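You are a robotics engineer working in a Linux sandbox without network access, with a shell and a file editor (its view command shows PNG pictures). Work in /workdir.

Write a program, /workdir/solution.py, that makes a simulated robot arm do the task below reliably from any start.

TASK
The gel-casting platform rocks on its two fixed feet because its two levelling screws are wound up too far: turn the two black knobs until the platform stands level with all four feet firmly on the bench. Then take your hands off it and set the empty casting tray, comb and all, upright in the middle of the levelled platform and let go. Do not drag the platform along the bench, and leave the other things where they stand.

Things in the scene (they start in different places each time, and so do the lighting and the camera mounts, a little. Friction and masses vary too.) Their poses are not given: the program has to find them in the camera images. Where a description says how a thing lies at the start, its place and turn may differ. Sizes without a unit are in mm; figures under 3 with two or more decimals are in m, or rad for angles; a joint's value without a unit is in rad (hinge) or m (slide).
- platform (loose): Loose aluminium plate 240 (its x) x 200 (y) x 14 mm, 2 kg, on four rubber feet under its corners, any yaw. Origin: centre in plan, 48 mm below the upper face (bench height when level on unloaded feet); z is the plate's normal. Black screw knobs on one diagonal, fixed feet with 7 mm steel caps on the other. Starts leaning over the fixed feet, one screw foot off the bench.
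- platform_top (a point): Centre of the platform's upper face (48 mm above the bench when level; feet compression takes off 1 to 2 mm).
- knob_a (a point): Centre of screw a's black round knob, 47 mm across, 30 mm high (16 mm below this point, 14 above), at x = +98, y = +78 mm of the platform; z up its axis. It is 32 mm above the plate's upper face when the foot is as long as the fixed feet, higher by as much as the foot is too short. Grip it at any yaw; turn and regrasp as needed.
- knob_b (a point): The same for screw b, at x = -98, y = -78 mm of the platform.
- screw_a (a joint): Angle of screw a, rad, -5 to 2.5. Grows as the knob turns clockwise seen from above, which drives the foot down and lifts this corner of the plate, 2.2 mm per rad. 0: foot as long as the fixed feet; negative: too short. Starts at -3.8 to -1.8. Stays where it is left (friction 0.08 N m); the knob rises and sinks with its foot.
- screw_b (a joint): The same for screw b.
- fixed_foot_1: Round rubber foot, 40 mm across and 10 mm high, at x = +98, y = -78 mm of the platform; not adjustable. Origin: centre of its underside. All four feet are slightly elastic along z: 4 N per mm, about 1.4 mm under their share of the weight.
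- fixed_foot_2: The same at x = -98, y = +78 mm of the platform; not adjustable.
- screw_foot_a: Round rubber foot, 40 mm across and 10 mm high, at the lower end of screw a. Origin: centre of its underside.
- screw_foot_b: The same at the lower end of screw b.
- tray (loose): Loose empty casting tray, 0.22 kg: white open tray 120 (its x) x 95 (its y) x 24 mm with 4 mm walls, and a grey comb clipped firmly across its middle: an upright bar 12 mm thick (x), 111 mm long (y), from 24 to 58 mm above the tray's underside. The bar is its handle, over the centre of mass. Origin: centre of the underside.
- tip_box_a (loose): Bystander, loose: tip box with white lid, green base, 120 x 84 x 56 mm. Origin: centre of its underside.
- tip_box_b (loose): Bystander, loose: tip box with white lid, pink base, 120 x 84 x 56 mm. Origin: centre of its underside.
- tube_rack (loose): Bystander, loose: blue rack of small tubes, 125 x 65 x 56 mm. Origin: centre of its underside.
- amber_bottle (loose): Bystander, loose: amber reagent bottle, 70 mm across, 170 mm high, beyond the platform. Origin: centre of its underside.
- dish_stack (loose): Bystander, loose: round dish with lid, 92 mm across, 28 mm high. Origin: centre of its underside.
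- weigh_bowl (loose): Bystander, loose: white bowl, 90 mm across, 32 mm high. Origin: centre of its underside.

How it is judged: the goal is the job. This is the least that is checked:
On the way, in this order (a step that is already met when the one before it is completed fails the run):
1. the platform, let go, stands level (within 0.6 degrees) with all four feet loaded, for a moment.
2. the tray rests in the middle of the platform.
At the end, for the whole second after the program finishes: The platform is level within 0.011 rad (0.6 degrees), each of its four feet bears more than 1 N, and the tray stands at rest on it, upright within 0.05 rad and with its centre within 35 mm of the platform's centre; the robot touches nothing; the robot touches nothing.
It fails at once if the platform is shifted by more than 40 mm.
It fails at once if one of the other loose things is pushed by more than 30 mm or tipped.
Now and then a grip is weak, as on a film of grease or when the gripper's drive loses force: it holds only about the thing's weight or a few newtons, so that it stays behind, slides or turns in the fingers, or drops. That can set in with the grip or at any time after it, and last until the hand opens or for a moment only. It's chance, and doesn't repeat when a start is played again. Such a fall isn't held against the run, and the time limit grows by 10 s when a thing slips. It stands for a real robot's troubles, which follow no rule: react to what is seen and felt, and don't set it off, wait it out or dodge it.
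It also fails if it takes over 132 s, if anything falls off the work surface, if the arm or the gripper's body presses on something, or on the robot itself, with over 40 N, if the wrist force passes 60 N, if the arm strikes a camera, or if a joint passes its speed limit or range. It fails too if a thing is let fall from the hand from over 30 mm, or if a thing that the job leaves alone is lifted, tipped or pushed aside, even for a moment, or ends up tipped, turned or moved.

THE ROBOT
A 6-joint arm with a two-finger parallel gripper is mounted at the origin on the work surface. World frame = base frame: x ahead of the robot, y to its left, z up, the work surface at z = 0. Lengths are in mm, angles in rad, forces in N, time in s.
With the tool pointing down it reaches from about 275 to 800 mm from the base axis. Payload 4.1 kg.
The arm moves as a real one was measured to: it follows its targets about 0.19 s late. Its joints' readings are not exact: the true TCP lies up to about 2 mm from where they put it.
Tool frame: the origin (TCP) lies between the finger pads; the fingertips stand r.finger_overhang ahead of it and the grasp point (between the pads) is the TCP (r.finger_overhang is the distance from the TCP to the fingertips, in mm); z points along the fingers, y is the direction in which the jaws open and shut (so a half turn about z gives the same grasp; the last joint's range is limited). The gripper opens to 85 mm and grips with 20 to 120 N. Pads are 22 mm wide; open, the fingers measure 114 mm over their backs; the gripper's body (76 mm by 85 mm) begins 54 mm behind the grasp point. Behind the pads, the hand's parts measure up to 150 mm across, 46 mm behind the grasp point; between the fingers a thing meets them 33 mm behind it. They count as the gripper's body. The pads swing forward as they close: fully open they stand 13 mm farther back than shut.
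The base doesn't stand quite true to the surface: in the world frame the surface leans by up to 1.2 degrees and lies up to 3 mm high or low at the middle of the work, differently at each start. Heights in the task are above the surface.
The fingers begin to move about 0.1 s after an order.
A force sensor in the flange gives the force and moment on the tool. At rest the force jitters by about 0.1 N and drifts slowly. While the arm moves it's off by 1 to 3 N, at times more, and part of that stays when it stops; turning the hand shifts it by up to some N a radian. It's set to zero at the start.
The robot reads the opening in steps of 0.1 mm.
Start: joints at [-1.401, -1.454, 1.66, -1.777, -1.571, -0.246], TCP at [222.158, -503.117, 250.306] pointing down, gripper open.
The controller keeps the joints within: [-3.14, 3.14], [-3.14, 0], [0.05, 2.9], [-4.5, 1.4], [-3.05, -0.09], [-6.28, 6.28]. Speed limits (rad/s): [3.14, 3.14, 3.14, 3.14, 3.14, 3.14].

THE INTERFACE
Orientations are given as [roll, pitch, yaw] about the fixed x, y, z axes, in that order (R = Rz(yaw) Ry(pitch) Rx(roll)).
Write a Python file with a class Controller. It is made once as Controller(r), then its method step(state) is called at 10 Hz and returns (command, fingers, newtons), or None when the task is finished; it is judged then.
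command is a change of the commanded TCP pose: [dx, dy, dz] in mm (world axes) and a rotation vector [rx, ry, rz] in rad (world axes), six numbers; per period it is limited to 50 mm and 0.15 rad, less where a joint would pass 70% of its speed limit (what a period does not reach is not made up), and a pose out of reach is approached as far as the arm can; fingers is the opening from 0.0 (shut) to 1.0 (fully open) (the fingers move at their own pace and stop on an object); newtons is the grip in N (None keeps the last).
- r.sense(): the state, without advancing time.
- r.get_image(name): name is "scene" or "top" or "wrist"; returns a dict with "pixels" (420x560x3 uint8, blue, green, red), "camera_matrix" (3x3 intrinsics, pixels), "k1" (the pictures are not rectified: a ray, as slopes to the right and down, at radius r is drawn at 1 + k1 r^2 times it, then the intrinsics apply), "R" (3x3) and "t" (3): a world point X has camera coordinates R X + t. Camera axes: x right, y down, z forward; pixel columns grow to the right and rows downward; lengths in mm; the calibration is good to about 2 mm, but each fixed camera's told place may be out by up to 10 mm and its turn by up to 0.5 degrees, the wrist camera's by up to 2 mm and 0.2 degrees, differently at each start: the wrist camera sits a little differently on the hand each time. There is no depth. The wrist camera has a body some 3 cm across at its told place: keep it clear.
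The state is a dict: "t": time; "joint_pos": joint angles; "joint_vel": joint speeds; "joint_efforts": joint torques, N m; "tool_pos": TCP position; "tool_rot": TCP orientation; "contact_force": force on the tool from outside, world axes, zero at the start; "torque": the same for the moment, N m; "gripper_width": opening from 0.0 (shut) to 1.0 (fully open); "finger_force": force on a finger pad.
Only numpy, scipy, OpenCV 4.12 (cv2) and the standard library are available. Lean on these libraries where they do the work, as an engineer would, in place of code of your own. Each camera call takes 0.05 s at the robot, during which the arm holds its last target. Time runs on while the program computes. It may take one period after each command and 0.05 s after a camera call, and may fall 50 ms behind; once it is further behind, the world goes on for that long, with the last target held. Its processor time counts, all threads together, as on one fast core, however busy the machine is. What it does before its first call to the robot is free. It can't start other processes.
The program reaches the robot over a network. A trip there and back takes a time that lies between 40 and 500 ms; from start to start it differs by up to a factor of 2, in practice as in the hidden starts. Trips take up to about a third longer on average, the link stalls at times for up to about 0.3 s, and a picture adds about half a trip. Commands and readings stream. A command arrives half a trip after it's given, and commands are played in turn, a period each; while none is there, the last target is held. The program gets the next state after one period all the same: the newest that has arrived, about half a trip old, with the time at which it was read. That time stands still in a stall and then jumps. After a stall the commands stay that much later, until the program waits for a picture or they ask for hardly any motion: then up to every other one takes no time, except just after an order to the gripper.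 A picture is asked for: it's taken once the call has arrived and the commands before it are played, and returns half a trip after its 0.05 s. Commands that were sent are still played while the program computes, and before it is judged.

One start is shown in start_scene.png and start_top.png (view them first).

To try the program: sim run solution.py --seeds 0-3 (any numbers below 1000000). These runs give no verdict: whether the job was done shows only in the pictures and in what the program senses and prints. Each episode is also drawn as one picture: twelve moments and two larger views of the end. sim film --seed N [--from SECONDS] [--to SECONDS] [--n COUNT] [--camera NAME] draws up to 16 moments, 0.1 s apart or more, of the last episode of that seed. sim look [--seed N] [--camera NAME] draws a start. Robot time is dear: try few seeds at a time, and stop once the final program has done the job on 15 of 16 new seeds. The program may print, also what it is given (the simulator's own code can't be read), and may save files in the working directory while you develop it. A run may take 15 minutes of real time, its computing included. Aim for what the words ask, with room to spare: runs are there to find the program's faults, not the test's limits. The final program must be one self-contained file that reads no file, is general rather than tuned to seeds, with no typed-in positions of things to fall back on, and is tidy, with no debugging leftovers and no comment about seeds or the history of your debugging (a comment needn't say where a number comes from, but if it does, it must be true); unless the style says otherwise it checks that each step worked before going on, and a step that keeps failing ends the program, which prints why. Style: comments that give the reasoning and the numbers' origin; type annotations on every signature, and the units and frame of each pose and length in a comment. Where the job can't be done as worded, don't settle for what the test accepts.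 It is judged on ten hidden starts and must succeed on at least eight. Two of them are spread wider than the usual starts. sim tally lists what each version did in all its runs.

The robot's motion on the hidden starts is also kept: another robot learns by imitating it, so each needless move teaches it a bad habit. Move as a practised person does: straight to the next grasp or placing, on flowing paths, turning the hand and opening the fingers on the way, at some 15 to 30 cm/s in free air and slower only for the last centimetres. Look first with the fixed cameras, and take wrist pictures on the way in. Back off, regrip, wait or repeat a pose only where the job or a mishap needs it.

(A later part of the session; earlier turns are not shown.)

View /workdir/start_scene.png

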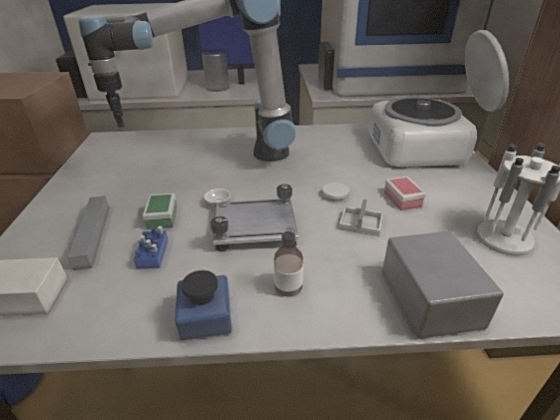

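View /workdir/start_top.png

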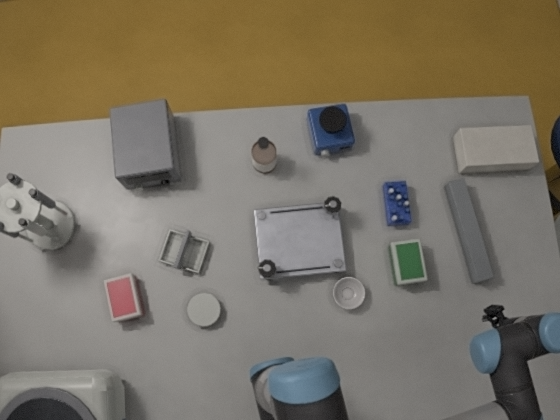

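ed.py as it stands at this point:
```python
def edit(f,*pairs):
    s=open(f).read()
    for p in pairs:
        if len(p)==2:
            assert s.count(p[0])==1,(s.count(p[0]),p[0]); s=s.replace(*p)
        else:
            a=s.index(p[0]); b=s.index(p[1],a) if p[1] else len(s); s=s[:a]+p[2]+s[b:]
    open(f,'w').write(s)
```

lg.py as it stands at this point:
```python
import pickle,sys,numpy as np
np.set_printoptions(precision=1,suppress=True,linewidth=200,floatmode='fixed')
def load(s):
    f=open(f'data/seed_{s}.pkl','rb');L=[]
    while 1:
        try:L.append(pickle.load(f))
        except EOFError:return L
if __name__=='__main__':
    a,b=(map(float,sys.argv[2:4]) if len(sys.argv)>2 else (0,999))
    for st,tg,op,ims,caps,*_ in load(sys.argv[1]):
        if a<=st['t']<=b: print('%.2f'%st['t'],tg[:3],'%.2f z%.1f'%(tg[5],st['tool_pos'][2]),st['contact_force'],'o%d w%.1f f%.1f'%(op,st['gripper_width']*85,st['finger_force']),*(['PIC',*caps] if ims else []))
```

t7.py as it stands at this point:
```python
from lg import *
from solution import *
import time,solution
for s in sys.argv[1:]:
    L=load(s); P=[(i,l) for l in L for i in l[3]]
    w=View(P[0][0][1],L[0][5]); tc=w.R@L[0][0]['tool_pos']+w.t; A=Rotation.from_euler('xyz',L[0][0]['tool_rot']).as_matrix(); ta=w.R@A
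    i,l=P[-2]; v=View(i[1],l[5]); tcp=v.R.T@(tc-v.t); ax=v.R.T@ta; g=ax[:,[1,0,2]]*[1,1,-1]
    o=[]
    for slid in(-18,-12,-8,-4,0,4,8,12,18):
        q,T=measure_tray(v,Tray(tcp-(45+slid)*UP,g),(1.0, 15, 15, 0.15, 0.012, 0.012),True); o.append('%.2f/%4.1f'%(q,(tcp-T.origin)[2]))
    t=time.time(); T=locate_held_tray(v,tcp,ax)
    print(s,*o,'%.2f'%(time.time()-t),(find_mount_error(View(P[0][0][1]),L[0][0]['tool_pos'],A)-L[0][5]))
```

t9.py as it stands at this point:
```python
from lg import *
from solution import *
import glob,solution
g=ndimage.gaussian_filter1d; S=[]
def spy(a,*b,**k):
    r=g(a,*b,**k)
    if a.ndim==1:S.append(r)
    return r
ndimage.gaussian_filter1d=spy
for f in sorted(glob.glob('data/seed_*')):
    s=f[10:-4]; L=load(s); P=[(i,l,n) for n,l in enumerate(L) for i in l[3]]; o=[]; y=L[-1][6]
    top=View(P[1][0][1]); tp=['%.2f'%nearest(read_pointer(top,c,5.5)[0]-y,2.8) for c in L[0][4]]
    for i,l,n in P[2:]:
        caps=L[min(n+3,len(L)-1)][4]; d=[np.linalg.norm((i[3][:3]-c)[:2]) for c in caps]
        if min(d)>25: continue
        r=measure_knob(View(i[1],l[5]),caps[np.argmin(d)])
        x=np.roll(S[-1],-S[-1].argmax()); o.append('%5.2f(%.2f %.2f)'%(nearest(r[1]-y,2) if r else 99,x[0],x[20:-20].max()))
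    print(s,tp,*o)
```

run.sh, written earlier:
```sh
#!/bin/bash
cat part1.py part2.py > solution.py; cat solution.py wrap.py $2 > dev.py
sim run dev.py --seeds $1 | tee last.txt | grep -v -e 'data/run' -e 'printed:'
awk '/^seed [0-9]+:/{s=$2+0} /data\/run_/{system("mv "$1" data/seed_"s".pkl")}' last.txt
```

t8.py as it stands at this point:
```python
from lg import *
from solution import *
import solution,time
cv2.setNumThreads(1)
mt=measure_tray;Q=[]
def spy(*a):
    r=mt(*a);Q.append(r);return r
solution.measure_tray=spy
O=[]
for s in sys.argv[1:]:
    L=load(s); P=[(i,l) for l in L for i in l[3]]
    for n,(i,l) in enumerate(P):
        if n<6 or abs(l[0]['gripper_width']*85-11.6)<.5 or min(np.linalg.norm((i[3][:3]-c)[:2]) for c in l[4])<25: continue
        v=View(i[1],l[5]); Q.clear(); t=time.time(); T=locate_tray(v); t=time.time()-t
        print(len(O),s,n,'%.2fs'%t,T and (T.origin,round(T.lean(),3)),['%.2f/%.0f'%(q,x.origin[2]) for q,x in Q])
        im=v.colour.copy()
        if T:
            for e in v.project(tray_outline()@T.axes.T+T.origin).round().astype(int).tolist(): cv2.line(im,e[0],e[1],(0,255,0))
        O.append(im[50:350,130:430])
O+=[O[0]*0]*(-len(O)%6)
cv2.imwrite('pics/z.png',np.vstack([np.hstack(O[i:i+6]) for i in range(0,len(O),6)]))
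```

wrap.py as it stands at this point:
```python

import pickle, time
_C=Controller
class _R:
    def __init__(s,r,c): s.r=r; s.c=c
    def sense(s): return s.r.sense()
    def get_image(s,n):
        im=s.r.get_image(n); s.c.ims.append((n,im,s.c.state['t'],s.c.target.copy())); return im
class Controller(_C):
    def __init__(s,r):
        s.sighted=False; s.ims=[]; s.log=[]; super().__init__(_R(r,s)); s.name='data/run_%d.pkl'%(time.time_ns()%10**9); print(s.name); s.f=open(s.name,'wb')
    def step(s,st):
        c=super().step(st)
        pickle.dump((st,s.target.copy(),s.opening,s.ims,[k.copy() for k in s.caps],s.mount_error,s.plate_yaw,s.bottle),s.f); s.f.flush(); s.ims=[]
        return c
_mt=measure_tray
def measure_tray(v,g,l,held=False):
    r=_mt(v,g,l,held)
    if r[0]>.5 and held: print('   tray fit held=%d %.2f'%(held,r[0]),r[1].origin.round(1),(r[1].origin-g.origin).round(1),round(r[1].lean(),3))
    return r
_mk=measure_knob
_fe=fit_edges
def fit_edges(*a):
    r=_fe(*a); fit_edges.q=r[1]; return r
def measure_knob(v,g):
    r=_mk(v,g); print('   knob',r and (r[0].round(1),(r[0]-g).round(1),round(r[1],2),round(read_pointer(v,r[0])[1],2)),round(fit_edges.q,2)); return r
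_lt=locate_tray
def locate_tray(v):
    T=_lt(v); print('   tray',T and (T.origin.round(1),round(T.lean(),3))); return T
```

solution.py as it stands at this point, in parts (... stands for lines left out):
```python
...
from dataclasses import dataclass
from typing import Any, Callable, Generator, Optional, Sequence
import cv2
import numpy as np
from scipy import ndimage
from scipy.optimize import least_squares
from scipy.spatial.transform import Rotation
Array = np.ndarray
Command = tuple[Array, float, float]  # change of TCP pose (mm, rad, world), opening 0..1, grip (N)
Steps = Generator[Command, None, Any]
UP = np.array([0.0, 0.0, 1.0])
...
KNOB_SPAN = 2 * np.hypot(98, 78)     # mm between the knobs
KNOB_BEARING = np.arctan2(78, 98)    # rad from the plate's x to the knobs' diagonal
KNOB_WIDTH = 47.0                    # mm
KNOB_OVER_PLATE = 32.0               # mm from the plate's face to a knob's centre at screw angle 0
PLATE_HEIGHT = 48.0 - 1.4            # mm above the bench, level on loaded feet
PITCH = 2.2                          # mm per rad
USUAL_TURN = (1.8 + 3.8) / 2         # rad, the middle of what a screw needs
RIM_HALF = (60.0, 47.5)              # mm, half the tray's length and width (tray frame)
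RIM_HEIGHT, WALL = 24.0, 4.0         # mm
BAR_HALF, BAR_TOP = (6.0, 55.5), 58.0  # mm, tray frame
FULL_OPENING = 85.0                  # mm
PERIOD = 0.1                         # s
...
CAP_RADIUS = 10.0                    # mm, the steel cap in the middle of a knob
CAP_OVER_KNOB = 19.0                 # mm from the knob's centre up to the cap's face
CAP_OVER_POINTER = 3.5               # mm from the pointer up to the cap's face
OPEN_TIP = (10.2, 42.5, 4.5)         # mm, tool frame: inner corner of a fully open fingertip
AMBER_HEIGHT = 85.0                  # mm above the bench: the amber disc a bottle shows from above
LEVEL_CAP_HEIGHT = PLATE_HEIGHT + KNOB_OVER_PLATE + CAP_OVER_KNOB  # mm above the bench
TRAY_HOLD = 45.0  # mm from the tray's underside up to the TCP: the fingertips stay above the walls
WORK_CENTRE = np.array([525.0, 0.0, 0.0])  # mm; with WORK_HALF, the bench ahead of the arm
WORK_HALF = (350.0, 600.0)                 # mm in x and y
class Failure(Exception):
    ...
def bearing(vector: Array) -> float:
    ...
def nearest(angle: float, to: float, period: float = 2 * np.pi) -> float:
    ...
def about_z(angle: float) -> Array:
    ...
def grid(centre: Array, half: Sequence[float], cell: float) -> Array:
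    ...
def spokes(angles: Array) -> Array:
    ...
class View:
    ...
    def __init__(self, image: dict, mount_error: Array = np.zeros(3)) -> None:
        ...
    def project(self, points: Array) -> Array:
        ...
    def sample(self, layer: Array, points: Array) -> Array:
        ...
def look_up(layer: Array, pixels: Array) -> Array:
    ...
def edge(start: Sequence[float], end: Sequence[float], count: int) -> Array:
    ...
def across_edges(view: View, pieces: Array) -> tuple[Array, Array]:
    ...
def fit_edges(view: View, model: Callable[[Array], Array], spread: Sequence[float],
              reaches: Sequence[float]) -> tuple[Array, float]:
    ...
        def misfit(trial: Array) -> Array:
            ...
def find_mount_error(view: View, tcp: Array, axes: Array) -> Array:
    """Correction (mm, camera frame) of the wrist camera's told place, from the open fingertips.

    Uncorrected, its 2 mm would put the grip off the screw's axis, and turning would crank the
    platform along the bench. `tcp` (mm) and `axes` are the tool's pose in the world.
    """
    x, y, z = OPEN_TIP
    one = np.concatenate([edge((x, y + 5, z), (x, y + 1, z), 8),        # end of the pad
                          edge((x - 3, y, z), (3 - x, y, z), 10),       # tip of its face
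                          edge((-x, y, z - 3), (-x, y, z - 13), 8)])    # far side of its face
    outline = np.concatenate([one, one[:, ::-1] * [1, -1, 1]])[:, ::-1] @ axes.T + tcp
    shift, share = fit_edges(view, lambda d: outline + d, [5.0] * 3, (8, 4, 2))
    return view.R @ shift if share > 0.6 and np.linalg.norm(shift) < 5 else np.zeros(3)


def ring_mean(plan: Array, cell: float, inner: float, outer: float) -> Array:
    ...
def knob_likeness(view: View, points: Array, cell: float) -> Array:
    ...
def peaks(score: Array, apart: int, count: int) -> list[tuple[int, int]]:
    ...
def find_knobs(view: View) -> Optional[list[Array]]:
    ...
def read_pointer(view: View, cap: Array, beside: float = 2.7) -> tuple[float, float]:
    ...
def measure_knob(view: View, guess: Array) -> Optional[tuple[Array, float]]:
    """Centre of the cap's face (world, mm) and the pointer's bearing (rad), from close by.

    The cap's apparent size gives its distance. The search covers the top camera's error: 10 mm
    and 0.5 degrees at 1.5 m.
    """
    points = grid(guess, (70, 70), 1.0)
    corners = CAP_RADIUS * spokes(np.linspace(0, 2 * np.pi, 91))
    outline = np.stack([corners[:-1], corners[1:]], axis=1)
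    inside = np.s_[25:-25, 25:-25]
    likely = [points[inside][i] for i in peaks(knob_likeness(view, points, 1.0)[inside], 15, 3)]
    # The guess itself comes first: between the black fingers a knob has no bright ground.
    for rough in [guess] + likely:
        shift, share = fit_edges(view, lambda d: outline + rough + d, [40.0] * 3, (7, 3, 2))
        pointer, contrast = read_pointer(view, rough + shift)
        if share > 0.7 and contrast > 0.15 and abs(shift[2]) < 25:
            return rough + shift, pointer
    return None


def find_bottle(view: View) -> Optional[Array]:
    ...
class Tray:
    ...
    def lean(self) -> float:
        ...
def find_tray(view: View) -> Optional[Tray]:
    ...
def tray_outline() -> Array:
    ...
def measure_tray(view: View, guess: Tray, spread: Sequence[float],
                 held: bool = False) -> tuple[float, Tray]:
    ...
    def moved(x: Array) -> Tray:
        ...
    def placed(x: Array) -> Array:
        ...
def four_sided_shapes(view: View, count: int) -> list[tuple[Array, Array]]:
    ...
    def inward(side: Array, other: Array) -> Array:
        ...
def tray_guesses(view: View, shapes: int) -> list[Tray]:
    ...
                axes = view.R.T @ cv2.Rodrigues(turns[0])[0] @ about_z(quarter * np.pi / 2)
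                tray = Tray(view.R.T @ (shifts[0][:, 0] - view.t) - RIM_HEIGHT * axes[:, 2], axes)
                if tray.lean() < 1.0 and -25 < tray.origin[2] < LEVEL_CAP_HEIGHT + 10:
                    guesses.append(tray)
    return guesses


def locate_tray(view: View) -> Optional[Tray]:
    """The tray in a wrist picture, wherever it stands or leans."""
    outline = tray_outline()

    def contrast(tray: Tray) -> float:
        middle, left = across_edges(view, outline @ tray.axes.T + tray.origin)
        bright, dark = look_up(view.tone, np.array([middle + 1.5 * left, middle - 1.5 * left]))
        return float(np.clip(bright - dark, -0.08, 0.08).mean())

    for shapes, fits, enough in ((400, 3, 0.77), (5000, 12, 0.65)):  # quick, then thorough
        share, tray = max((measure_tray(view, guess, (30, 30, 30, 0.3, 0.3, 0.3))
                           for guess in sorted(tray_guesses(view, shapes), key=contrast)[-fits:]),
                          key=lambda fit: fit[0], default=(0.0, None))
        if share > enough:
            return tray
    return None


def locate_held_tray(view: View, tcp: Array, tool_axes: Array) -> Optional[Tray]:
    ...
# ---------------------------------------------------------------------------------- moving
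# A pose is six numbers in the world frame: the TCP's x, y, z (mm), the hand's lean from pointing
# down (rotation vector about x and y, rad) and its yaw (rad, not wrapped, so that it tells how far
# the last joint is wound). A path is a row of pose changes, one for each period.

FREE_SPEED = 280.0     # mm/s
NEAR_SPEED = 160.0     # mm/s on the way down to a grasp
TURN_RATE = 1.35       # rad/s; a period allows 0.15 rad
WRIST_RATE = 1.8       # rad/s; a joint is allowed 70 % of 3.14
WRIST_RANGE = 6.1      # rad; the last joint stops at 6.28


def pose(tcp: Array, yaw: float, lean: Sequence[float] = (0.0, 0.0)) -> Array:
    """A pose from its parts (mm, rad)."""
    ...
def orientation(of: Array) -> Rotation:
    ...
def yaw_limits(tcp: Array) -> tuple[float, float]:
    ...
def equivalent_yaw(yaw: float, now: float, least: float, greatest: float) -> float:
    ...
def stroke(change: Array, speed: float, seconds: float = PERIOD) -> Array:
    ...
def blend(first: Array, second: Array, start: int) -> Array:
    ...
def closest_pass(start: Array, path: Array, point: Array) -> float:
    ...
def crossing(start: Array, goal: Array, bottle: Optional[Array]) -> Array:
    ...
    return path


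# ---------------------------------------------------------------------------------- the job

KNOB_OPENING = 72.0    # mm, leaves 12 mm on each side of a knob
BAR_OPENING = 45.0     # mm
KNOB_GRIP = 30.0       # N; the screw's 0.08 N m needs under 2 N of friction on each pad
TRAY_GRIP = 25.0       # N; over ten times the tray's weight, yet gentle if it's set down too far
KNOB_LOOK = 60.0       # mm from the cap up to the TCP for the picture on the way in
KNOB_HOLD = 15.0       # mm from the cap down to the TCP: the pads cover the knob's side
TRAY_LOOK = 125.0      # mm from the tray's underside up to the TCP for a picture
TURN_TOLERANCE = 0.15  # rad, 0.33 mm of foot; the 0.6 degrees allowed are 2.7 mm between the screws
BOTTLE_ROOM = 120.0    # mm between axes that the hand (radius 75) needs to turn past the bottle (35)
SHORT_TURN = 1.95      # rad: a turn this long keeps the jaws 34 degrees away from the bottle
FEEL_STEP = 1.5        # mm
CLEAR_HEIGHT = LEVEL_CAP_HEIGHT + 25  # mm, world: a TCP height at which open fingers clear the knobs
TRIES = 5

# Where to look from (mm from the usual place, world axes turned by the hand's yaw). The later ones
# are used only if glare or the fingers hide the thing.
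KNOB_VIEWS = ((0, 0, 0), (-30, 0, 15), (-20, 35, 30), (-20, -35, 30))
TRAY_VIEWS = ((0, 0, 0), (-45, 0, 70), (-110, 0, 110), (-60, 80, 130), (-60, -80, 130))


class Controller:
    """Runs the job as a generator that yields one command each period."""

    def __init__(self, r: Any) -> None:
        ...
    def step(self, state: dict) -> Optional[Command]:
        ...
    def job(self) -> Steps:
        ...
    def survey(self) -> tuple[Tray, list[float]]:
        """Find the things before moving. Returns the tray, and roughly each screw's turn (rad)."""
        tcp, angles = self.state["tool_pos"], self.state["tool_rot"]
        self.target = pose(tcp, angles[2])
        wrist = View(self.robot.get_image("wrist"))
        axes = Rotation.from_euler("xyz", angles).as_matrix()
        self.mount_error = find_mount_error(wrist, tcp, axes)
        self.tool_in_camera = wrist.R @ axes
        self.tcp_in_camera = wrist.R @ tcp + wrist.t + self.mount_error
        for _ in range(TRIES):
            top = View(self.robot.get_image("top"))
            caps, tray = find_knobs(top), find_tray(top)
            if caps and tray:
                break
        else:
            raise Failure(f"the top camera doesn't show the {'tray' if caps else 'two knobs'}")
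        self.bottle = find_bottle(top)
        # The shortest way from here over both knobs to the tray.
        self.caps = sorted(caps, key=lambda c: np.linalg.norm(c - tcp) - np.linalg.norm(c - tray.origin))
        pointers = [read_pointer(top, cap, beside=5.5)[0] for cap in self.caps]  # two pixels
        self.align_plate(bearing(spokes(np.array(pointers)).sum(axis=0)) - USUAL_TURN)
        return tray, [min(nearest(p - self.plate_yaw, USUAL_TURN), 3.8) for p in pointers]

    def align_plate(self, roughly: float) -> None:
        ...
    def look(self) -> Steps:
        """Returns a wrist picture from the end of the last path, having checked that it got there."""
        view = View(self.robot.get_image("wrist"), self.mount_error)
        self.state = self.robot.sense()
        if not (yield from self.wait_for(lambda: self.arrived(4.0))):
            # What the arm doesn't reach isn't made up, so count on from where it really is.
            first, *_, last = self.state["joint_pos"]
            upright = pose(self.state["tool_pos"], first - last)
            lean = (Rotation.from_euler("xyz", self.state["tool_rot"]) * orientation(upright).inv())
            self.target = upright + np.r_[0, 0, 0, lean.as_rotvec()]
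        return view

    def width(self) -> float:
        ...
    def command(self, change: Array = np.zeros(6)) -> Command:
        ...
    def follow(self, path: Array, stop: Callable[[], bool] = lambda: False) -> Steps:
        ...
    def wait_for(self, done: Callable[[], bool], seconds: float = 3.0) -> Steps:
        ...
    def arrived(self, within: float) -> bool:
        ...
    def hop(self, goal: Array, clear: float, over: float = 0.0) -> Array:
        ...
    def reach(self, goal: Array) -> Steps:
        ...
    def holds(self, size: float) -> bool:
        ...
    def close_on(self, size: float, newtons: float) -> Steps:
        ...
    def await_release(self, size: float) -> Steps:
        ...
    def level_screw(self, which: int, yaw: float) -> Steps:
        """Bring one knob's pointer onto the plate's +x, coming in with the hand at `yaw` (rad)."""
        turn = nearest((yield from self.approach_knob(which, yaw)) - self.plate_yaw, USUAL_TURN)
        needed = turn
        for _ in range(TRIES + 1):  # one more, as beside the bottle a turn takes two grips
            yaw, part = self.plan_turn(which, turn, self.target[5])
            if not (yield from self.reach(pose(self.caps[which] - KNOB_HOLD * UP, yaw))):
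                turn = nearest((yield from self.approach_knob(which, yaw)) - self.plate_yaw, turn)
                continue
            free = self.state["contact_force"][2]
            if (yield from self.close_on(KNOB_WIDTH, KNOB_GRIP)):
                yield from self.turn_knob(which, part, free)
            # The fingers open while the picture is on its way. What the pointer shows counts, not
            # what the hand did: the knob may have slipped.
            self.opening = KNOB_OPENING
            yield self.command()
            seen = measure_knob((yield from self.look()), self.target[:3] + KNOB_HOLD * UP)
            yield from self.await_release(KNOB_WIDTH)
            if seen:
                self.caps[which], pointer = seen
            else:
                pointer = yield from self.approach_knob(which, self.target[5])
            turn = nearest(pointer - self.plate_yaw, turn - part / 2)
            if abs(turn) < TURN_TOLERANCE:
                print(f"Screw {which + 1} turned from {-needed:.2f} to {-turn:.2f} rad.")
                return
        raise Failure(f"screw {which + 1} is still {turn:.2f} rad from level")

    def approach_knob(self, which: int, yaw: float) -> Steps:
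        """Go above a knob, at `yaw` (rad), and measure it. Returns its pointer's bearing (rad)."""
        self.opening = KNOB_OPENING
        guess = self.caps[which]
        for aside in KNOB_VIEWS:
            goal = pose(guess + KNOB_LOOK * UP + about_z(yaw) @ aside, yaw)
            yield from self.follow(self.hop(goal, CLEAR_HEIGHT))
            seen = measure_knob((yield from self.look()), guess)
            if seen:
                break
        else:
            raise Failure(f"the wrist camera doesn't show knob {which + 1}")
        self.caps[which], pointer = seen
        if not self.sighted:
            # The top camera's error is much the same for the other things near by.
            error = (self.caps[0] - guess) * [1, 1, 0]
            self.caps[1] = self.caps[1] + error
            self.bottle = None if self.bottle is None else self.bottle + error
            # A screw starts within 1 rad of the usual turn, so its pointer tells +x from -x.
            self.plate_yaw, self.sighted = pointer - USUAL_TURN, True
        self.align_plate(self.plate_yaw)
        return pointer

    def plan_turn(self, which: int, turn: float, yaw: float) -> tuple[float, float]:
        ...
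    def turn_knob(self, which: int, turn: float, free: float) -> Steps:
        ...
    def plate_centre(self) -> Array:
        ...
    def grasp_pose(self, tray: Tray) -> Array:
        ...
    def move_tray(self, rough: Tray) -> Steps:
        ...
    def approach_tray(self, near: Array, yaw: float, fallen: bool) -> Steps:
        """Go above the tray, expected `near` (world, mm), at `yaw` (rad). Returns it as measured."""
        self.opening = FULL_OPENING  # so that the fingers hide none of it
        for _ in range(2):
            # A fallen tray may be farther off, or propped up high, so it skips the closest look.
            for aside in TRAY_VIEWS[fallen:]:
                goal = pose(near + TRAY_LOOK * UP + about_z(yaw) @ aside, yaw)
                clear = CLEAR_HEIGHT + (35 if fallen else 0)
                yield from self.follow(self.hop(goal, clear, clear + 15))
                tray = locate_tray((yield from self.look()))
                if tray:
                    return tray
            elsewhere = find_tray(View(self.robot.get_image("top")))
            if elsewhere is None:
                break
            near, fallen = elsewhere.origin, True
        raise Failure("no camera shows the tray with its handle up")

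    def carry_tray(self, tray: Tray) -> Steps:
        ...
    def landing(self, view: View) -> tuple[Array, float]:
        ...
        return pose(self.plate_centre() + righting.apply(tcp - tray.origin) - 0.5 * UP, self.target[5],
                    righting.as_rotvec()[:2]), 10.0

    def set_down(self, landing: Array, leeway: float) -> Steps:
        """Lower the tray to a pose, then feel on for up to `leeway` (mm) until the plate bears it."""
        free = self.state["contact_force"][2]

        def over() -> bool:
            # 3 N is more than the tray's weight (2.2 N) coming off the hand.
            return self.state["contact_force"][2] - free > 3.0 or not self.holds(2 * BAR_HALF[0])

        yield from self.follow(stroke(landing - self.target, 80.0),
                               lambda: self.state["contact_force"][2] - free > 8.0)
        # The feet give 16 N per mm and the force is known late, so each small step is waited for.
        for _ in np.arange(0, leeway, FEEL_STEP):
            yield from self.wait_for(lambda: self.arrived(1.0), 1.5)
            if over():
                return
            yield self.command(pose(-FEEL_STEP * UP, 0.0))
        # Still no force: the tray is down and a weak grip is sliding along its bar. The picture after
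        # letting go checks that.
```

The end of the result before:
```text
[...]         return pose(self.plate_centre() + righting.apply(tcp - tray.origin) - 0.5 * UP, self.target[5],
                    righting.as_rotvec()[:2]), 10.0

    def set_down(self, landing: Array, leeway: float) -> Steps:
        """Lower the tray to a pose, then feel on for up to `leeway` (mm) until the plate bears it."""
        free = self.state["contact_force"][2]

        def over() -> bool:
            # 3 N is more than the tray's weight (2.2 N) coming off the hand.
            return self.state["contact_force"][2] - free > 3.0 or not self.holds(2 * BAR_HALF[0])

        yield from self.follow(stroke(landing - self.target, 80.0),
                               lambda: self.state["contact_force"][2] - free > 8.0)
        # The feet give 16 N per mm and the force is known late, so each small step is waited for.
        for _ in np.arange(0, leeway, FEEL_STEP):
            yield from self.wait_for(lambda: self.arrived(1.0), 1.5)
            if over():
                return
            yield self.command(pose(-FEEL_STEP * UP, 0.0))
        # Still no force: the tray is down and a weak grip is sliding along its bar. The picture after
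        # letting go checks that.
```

```bash
cd /workdir; python3 - <<'E'
from ed import edit
edit('part2.py',
("        def over() -> bool:","        # Still no force",'''        def pressing(newtons: float) -> bool:
            return self.state["contact_force"][2] - free > newtons

        # On the move only 8 N is surely a touch. At rest 3 N is: more than the tray's 2.2 N weight.
        yield from self.follow(stroke(landing - self.target, LANDING_SPEED), lambda: pressing(8.0))
        # The feet give 16 N per mm and the force is known late, so each small step is waited for.
        for _ in np.arange(0, leeway, FEEL_STEP):
            yield from self.wait_for(lambda: self.arrived(1.0) or pressing(8.0), 1.5)
            if pressing(3.0) or not self.holds(2 * BAR_HALF[0]):
                return
            yield self.command(pose(-FEEL_STEP * UP, 0.0))
'''),
("TURN_RATE = 1.35 ","LANDING_SPEED = 80.0   # mm/s for the tray's last centimetres\nTURN_RATE = 1.35 "),
("sorted(caps, key=lambda c:","sorted(caps,\n                           key=lambda c:"),
('lean = (Rotation.from_euler("xyz", self.state["tool_rot"]) * orientation(upright).inv())','lean = Rotation.from_euler("xyz", self.state["tool_rot"]) * orientation(upright).inv()'),
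("# N; the screw's 0.08 N m needs under 2 N of friction on each pad","# N; the screw's own 0.08 N m needs under 2 N of friction on each pad"))
E
cat part1.py part2.py > solution.py; python3 -c "import solution" && sim run solution.py --seeds 1000-1007
```

```text
seed 1000: ran (26.81 s, 0.67 s of it while the program computed)
  peaks (forces smoothed over 0.04 s; joint_speed as a share of its limit): {'wrist_N': 13.85, 'joint_speed': 0.43}
  printed:
    Screw 1 turned from -2.97 to -0.05 rad.
    Screw 2 turned from -2.22 to -0.02 rad.
    The tray stands 0.4 mm from the platform's centre.
seed 1001: ran (33.82 s, 0.7 s of it while the program computed)
  peaks (forces smoothed over 0.04 s; joint_speed as a share of its limit): {'wrist_N': 13.01, 'joint_speed': 0.42}
  printed:
    Screw 1 turned from -3.27 to -0.03 rad.
    Screw 2 turned from -3.63 to -0.05 rad.
    The tray stands 0.1 mm from the platform's centre.
seed 1002: ran (32.57 s, 3.31 s of it while the program computed)
  peaks (forces smoothed over 0.04 s; joint_speed as a share of its limit): {'wrist_N': 26.08, 'joint_speed': 0.42}
  printed:
    Screw 1 turned from -2.31 to -0.06 rad.
    Screw 2 turned from -3.20 to -0.03 rad.
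    The tray stands 0.3 mm from the platform's centre.
seed 1003: ran (27.02 s, 0.54 s of it while the program computed)
  peaks (forces smoothed over 0.04 s; joint_speed as a share of its limit): {'wrist_N': 15.46, 'joint_speed': 0.42}
  printed:
    Screw 1 turned from -3.42 to -0.05 rad.
    Screw 2 turned from -2.62 to -0.05 rad.
    The tray stands 0.1 mm from the platform's centre.
seed 1004: ran (27.98 s, 0.59 s of it while the program computed)
  peaks (forces smoothed over 0.04 s; joint_speed as a share of its limit): {'wrist_N': 20.1, 'joint_speed': 0.42}
  printed:
    Screw 1 turned from -3.75 to -0.04 rad.
    Screw 2 turned from -2.09 to -0.05 rad.
    The tray stands 0.2 mm from the platform's centre.
seed 1005: ran (28.92 s, 0.62 s of it while the program computed)
  peaks (forces smoothed over 0.04 s; joint_speed as a share of its limit): {'wrist_N': 19.41, 'joint_speed': 0.42}
  printed:
    Screw 1 turned from -3.66 to -0.03 rad.
    Screw 2 turned from -2.93 to -0.05 rad.
    The tray stands 0.5 mm from the platform's centre.
seed 1006: ran (35.09 s, 0.66 s of it while the program computed)
  peaks (forces smoothed over 0.04 s; joint_speed as a share of its limit): {'wrist_N': 12.7, 'joint_speed': 0.42}
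  printed:
    Screw 1 turned from -3.18 to -0.04 rad.
    Screw 2 turned from -3.31 to -0.05 rad.
    The tray stands 0.4 mm from the platform's centre.
seed 1007: ran (25.61 s, 0.62 s of it while the program computed)
  peaks (forces smoothed over 0.04 s; joint_speed as a share of its limit): {'wrist_N': 11.56, 'joint_speed': 0.41}
  printed:
    Screw 1 turned from -2.57 to -0.02 rad.
    Screw 2 turned from -1.97 to -0.01 rad.
    The tray stands 0.6 mm from the platform's centre.
seed 1000 drawn, picture: /workdir/pics/film_41_1000.png
seed 1001 drawn, picture: /workdir/pics/film_41_1001.png
seed 1002 drawn, picture: /workdir/pics/film_41_1002.png
seed 1003 drawn, picture: /workdir/pics/film_41_1003.png
seed 1004 drawn, picture: /workdir/pics/film_41_1004.png
seed 1005 drawn, picture: /workdir/pics/film_41_1005.png
seed 1006 drawn, picture: /workdir/pics/film_41_1006.png
seed 1007 drawn, picture: /workdir/pics/film_41_1007.png
8 run
```

```bash
cd /workdir; ./run.sh 1002 | grep -v 'knob ('; python3 lg.py 1002 | grep -A1 PIC | cut -c1-70 | tail -8; export OMP_NUM_THREADS=1; python3 t7.py 1002 j11 j8 j9 j10; python3 t8.py 1002 j11
```

View /workdir/pics/z.png

```text
seed 1002: ran (31.14 s, 1.56 s of it while the program computed)
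  peaks (forces smoothed over 0.04 s; joint_speed as a share of its limit): {'wrist_N': 26.65, 'joint_speed': 0.42}
    Screw 1 turned from -2.31 to -0.06 rad.
       knob None 0.32
    Screw 2 turned from -3.20 to -0.04 rad.
       tray (array([ 424.8, -402.5,    1.8]), 0.02)
       tray fit held=1 0.71 [598.3 -39.8  92. ] [-0.  -0.   1.8] 0.012
       tray (array([598.4, -39.7,  47.3]), 0.013)
    The tray stands 0.3 mm from the platform's centre.
seed 1002 drawn, picture: /workdir/pics/film_42_1002.png
1 run
--
19.14 [ 432.0 -413.4  122.4] -6.92 z140.3 [-0.7  2.2 -0.0] o45 w84.9 f
20.89 [ 429.4 -409.3  114.6] -6.93 z125.0 [ 0.7  2.5 -0.2] o45 w84.9 f
--
25.27 [598.7 -39.4 126.0] -6.39 z161.4 [-0.9  5.3 -2.3] o0 w11.6 f24.3
26.04 [598.7 -39.4 122.2] -6.39 z127.3 [ 0.1  4.3 -2.0] o0 w11.6 f24.3
--
28.76 [598.7 -39.4 171.3] -6.39 z89.9 [-0.6  4.4  0.1] o85 w84.9 f0.0 
1002 0.31/23.9 0.61/42.9 0.72/43.2 0.72/43.2 0.72/43.2 0.74/43.2 0.71/43.2 0.41/60.4 0.44/61.8 0.01 [0.0 0.0 0.0]
j11 0.24/28.6 0.30/35.5 0.79/42.8 0.79/42.8 0.80/42.8 0.80/42.7 0.62/46.5 0.61/54.3 0.52/60.5 0.02 [0.0 0.0 0.0]
j8 0.22/23.4 0.36/31.9 0.82/44.6 0.79/44.6 0.79/44.5 0.82/44.6 0.57/49.3 0.79/44.6 0.51/61.6 0.02 [0.0 0.0 0.0]
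j9 0.24/26.4 0.38/33.3 0.78/45.4 0.79/45.5 0.79/45.5 0.79/45.5 0.78/45.5 0.77/45.4 0.52/61.8 0.01 [0.0 0.0 0.0]
j10 0.33/29.8 0.48/37.8 0.86/45.8 0.86/45.8 0.86/45.8 0.84/45.8 0.84/45.8 0.86/45.8 0.52/52.3 0.02 [0.0 0.0 0.0]
0 1002 7 0.90s (array([ 424.8, -402.5,    1.8]), 0.02) ['0.67/2', '0.68/2', '0.68/2', '0.68/2', '0.68/2', '0.67/2', '0.66/2', '0.67/2', '0.68/2', '0.66/2', '0.69/2', '0.68/2', '0.67/2', '0.68/2', '0.68/2']
1 1002 9 0.20s (array([598.4, -39.7,  47.3]), 0.013) ['0.84/47', '0.84/47', '0.84/47']
2 j11 7 0.14s (array([ 501.2, -365.8,   -2.3]), 0.009) ['0.95/-2', '0.95/-2', '0.95/-2']
3 j11 8 0.18s (array([ 500.1, -367.3,   -4.1]), 0.008) ['0.78/-4', '0.75/-4', '0.78/-4']
4 j11 10 1.46s (array([509.2, -99.5,  43.4]), 0.007) ['0.76/43', '0.61/36', '0.45/22', '0.41/-2', '0.45/22', '0.45/14', '0.44/14', '0.76/43', '0.76/43', '0.76/43', '0.76/43', '0.76/43', '0.76/43', '0.76/43', '0.76/43']
```

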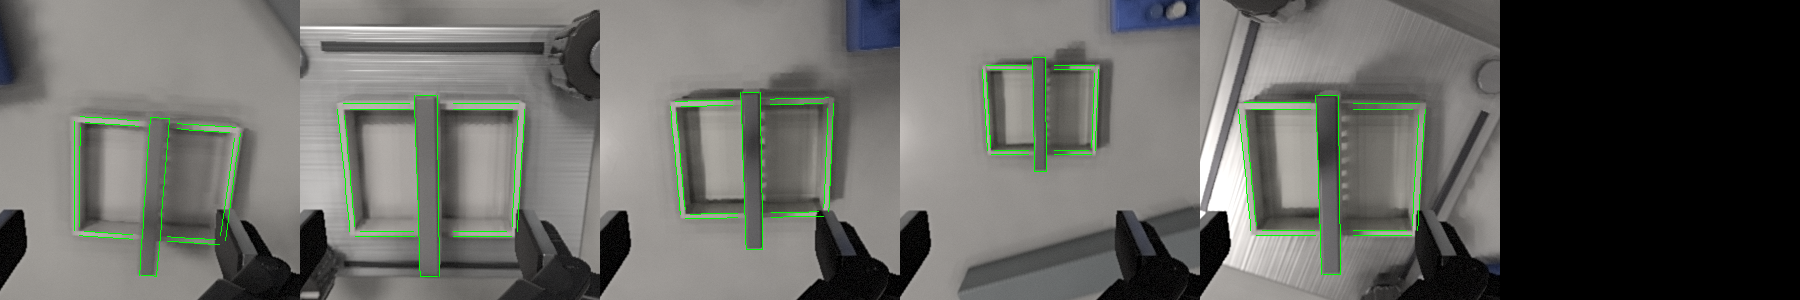

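```bash
cd /workdir; python3 lg.py 1002 27 29 | cut -c1-80; python3 - <<'E'
from lg import *
from solution import *
import solution
fe=fit_edges
def spy(*a):
    r=fe(*a); print('   ',r); return r
solution.fit_edges=spy
L=load(1002); P=[(i,l) for l in L for i in l[3]]; O=[]
for i,l in P[2:7]:
    v=View(i[1],l[5]); g=i[3][:3]+(15 if i[3][2]<100 else -60)*UP; print(measure_knob(v,g)); O.append(cv2.resize(v.colour[160:360,150:350],None,fx=2,fy=2))
cv2.imwrite('pics/z.png',np.hstack(O))
E
```

View /workdir/pics/z.png

```text
27.06 [598.7 -39.4  89.0] -6.39 z103.0 [-0.7  3.5 -2.1] o0 w11.6 f24.3
27.15 [598.7 -39.4  89.0] -6.39 z97.3 [-0.5  3.6 -1.3] o0 w11.6 f24.3
27.26 [598.7 -39.4  89.0] -6.39 z92.5 [-0.1  4.1 -3.4] o0 w11.6 f24.3
27.35 [598.7 -39.4  89.0] -6.39 z90.3 [-0.7  4.5 -2.1] o0 w11.6 f24.3
27.43 [598.7 -39.4  89.0] -6.39 z89.6 [-1.4  4.9  2.1] o85 w11.6 f24.8
27.56 [598.7 -39.4  89.0] -6.39 z89.3 [-1.8  5.0  4.5] o85 w11.6 f25.1
27.66 [598.7 -39.4  89.0] -6.39 z89.3 [-1.7  4.8  4.3] o85 w11.6 f25.2
27.74 [598.7 -39.4  89.0] -6.39 z89.2 [-2.0  5.3  4.9] o85 w11.6 f25.2
27.86 [598.7 -39.4  89.0] -6.39 z89.2 [-1.8  4.7  5.1] o85 w11.6 f25.2
27.95 [598.7 -39.4  89.0] -6.39 z89.2 [-1.7  5.1  4.7] o85 w11.6 f25.2
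28.06 [598.7 -39.4  89.0] -6.39 z89.1 [-0.5  4.6  0.4] o85 w17.5 f0.0
28.16 [598.7 -39.4  93.5] -6.39 z89.0 [-0.6  4.1  0.7] o85 w32.3 f0.0
28.26 [598.7 -39.4 107.3] -6.39 z89.0 [-0.4  4.0  0.6] o85 w47.2 f0.0
28.36 [598.7 -39.4 130.1] -6.39 z89.0 [-0.6  4.7  0.8] o85 w61.9 f0.0
28.46 [598.7 -39.4 153.0] -6.39 z89.0 [-0.4  4.5  0.8] o85 w75.7 f0.0
28.56 [598.7 -39.4 166.7] -6.39 z89.0 [-0.8  4.4  0.7] o85 w84.9 f0.0
28.66 [598.7 -39.4 171.3] -6.39 z89.0 [-0.5  4.6  0.3] o85 w84.9 f0.0
28.76 [598.7 -39.4 171.3] -6.39 z89.9 [-0.6  4.4  0.1] o85 w84.9 f0.0 PIC [532.2
    (array([  5.0, -15.5,  40.0]), 0.26666666666666666)
    (array([ 1.1, -2.3,  8.1]), 0.8666666666666667)
(array([529.1,  64.7, 105.7]), 0.6632251157578453)
    (array([  3.1,   1.4, -10.1]), 1.0)
(array([532.2,  66.1,  92.3]), 4.694935687864747)
    (array([-7.7,  2.2, 13.1]), 0.8666666666666667)
(array([ 663.5, -143.1,  110.7]), 1.5184364492350666)
    (array([ 1.8, -0.3,  0.8]), 0.25555555555555554)
    (array([ 3.1, -2.9, 10.1]), 0.4)
    (array([13.4, -6.1, 16.7]), 0.4)
    (array([-8.7,  1.8, -5.9]), 0.32222222222222224)
None
    (array([ 1.6, -1.9, -8.4]), 0.9444444444444444)
(array([ 665.1, -145.0,  102.3]), 4.642575810304916)
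```

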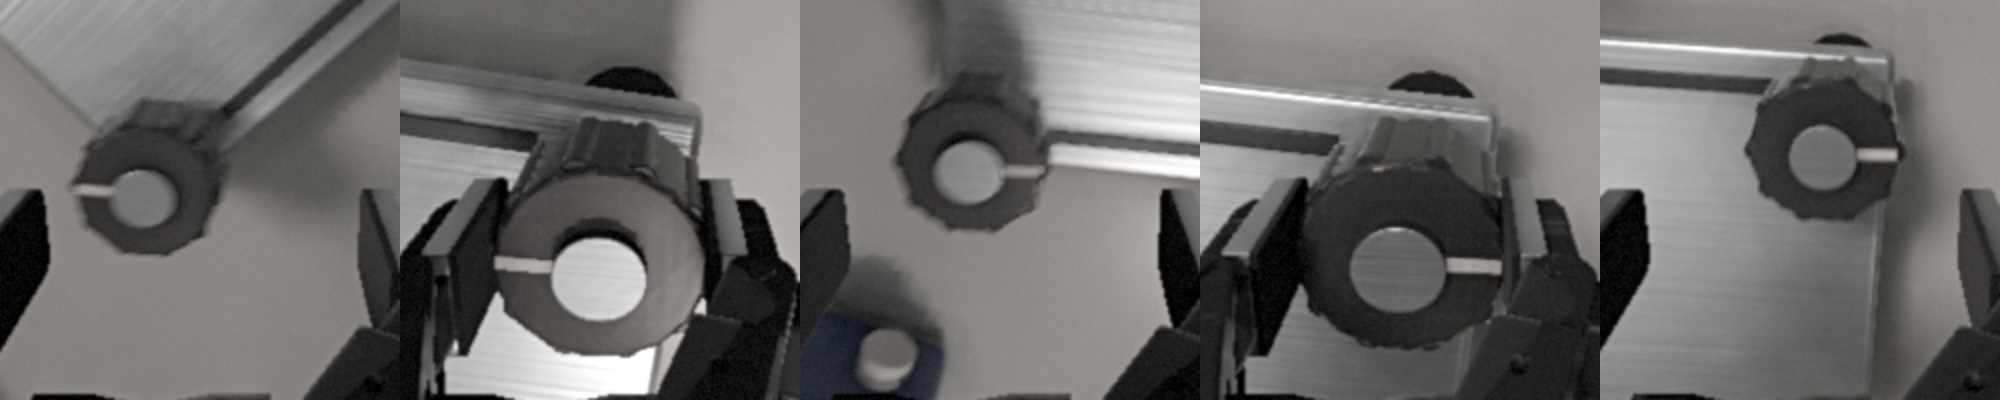

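```bash
cd /workdir; python3 - <<'E'
from ed import edit
edit('part1.py',
("    # The guess itself comes first","        shift, share",'''    # Between the black fingers a knob has no bright ground; but then its cap is the bright spot
    # within 12 mm of the guess.
    plan, close = view.sample(view.tone, points), np.s_[58:-58, 58:-58]
    spot = ring_mean(plan, 1.0, 0, 9) - ring_mean(plan, 1.0, 11, 18)
    for rough in [points[close][peaks(spot[close], 15, 1)[0]]] + likely:
'''))
edit('part2.py',
('''        view = View(self.robot.get_image("wrist"), self.mount_error)
''','''        # The arm is 0.19 s behind. A picture taken sooner is blurred, and things look too near in it.
        yield from self.follow(np.zeros((2, 6)))
        view = View(self.robot.get_image("wrist"), self.mount_error)
'''),
("            self.opening = KNOB_OPENING\n            yield self.command()\n","            self.opening = KNOB_OPENING\n"),
("def locate_tray(view: View)","def locate_tray(view: View, height: float)"),
('''"""The tray in a wrist picture, wherever it stands or leans."""''','''"""The tray in a wrist picture: most likely standing at `height` (world, mm), but it may lean."""'''),
("        if share > enough:\n","        # Wrong fits mostly lean or float, so one that stands as expected needs less support.\n        if share > enough or (share > 0.6 and tray.lean() < 0.05 and abs(tray.origin[2] - height) < 12):\n"),
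("locate_tray((yield from self.look()))","locate_tray((yield from self.look()), near[2])"),
("TRAY_VIEWS = ((0, 0, 0)","TRAY_VIEWS = ((-15, 0, 0)"),
("(mm from the usual place,","(mm from straight above the thing,"))
E
sed -i 's/^def locate_tray(v):/def locate_tray(v,h):/; s/_lt(v)/_lt(v,h)/' wrap.py; cat part1.py part2.py > solution.py; python3 t9.py | grep -c 99.00;  ./run.sh 1002; ./run.sh 4
```

```text
1
seed 1002: ran (30.72 s, 0.64 s of it while the program computed)
  peaks (forces smoothed over 0.04 s; joint_speed as a share of its limit): {'wrist_N': 13.17, 'joint_speed': 0.42}
       knob (array([527.2,  67.8,  97.6]), array([-3.8, 11.8,  0. ]), 0.66, 0.86) 0.96
       knob (array([528.5,  66. ,  93.6]), array([-1.2,  0.5, -4.2]), 4.68, 0.82) 0.98
    Screw 1 turned from -2.31 to -0.04 rad.
       knob (array([ 666.6, -142.7,  101.8]), array([-2.6, -0.4,  4.2]), 1.54, 0.63) 1.0
       knob (array([ 667.5, -141.2,   98.1]), array([0.9, 1.5, 1.8]), 4.66, 1.18) 0.98
    Screw 2 turned from -3.19 to -0.04 rad.
       tray (array([ 427. , -401.3,    3.4]), 0.006)
       tray fit held=1 0.71 [597.5 -37.6  82.1] [-0.2  0.   0.2] 0.012
       tray (array([598.2, -38. ,  46.1]), 0.007)
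    The tray stands 0.5 mm from the platform's centre.
seed 1002 drawn, picture: /workdir/pics/film_43_1002.png
1 run
seed 4: ran (29.17 s, 1.51 s of it while the program computed)
  peaks (forces smoothed over 0.04 s; joint_speed as a share of its limit): {'wrist_N': 11.47, 'joint_speed': 0.42}
       knob (array([485.6, -95.4, 102.8]), array([ 6.6, -1.4,  5.2]), 2.69, 0.75) 0.96
       knob (array([486.5, -94.1,  99.7]), array([0.8, 1.2, 1.5]), 0.28, 0.92) 0.94
    Screw 1 turned from -2.46 to -0.05 rad.
       knob (array([639.3, 102.8, 102.8]), array([-0.3,  2.2,  5.2]), 3.05, 0.83) 1.0
       knob (array([640.1, 102.2,  97.2]), array([ 1.7,  1.2, -2.5]), 0.28, 0.74) 1.0
    Screw 2 turned from -2.82 to -0.04 rad.
       tray (array([5.892e+02, 2.907e+02, 2.000e-01]), 0.015)
       tray fit held=1 0.71 [562.3   4.   84.8] [-0.8 -0.3  0.1] 0.021
       tray (array([563.3,   4.1,  47.7]), 0.019)
    The tray stands 0.1 mm from the platform's centre.
seed 4 drawn, picture: /workdir/pics/film_44_4.png
1 run
```

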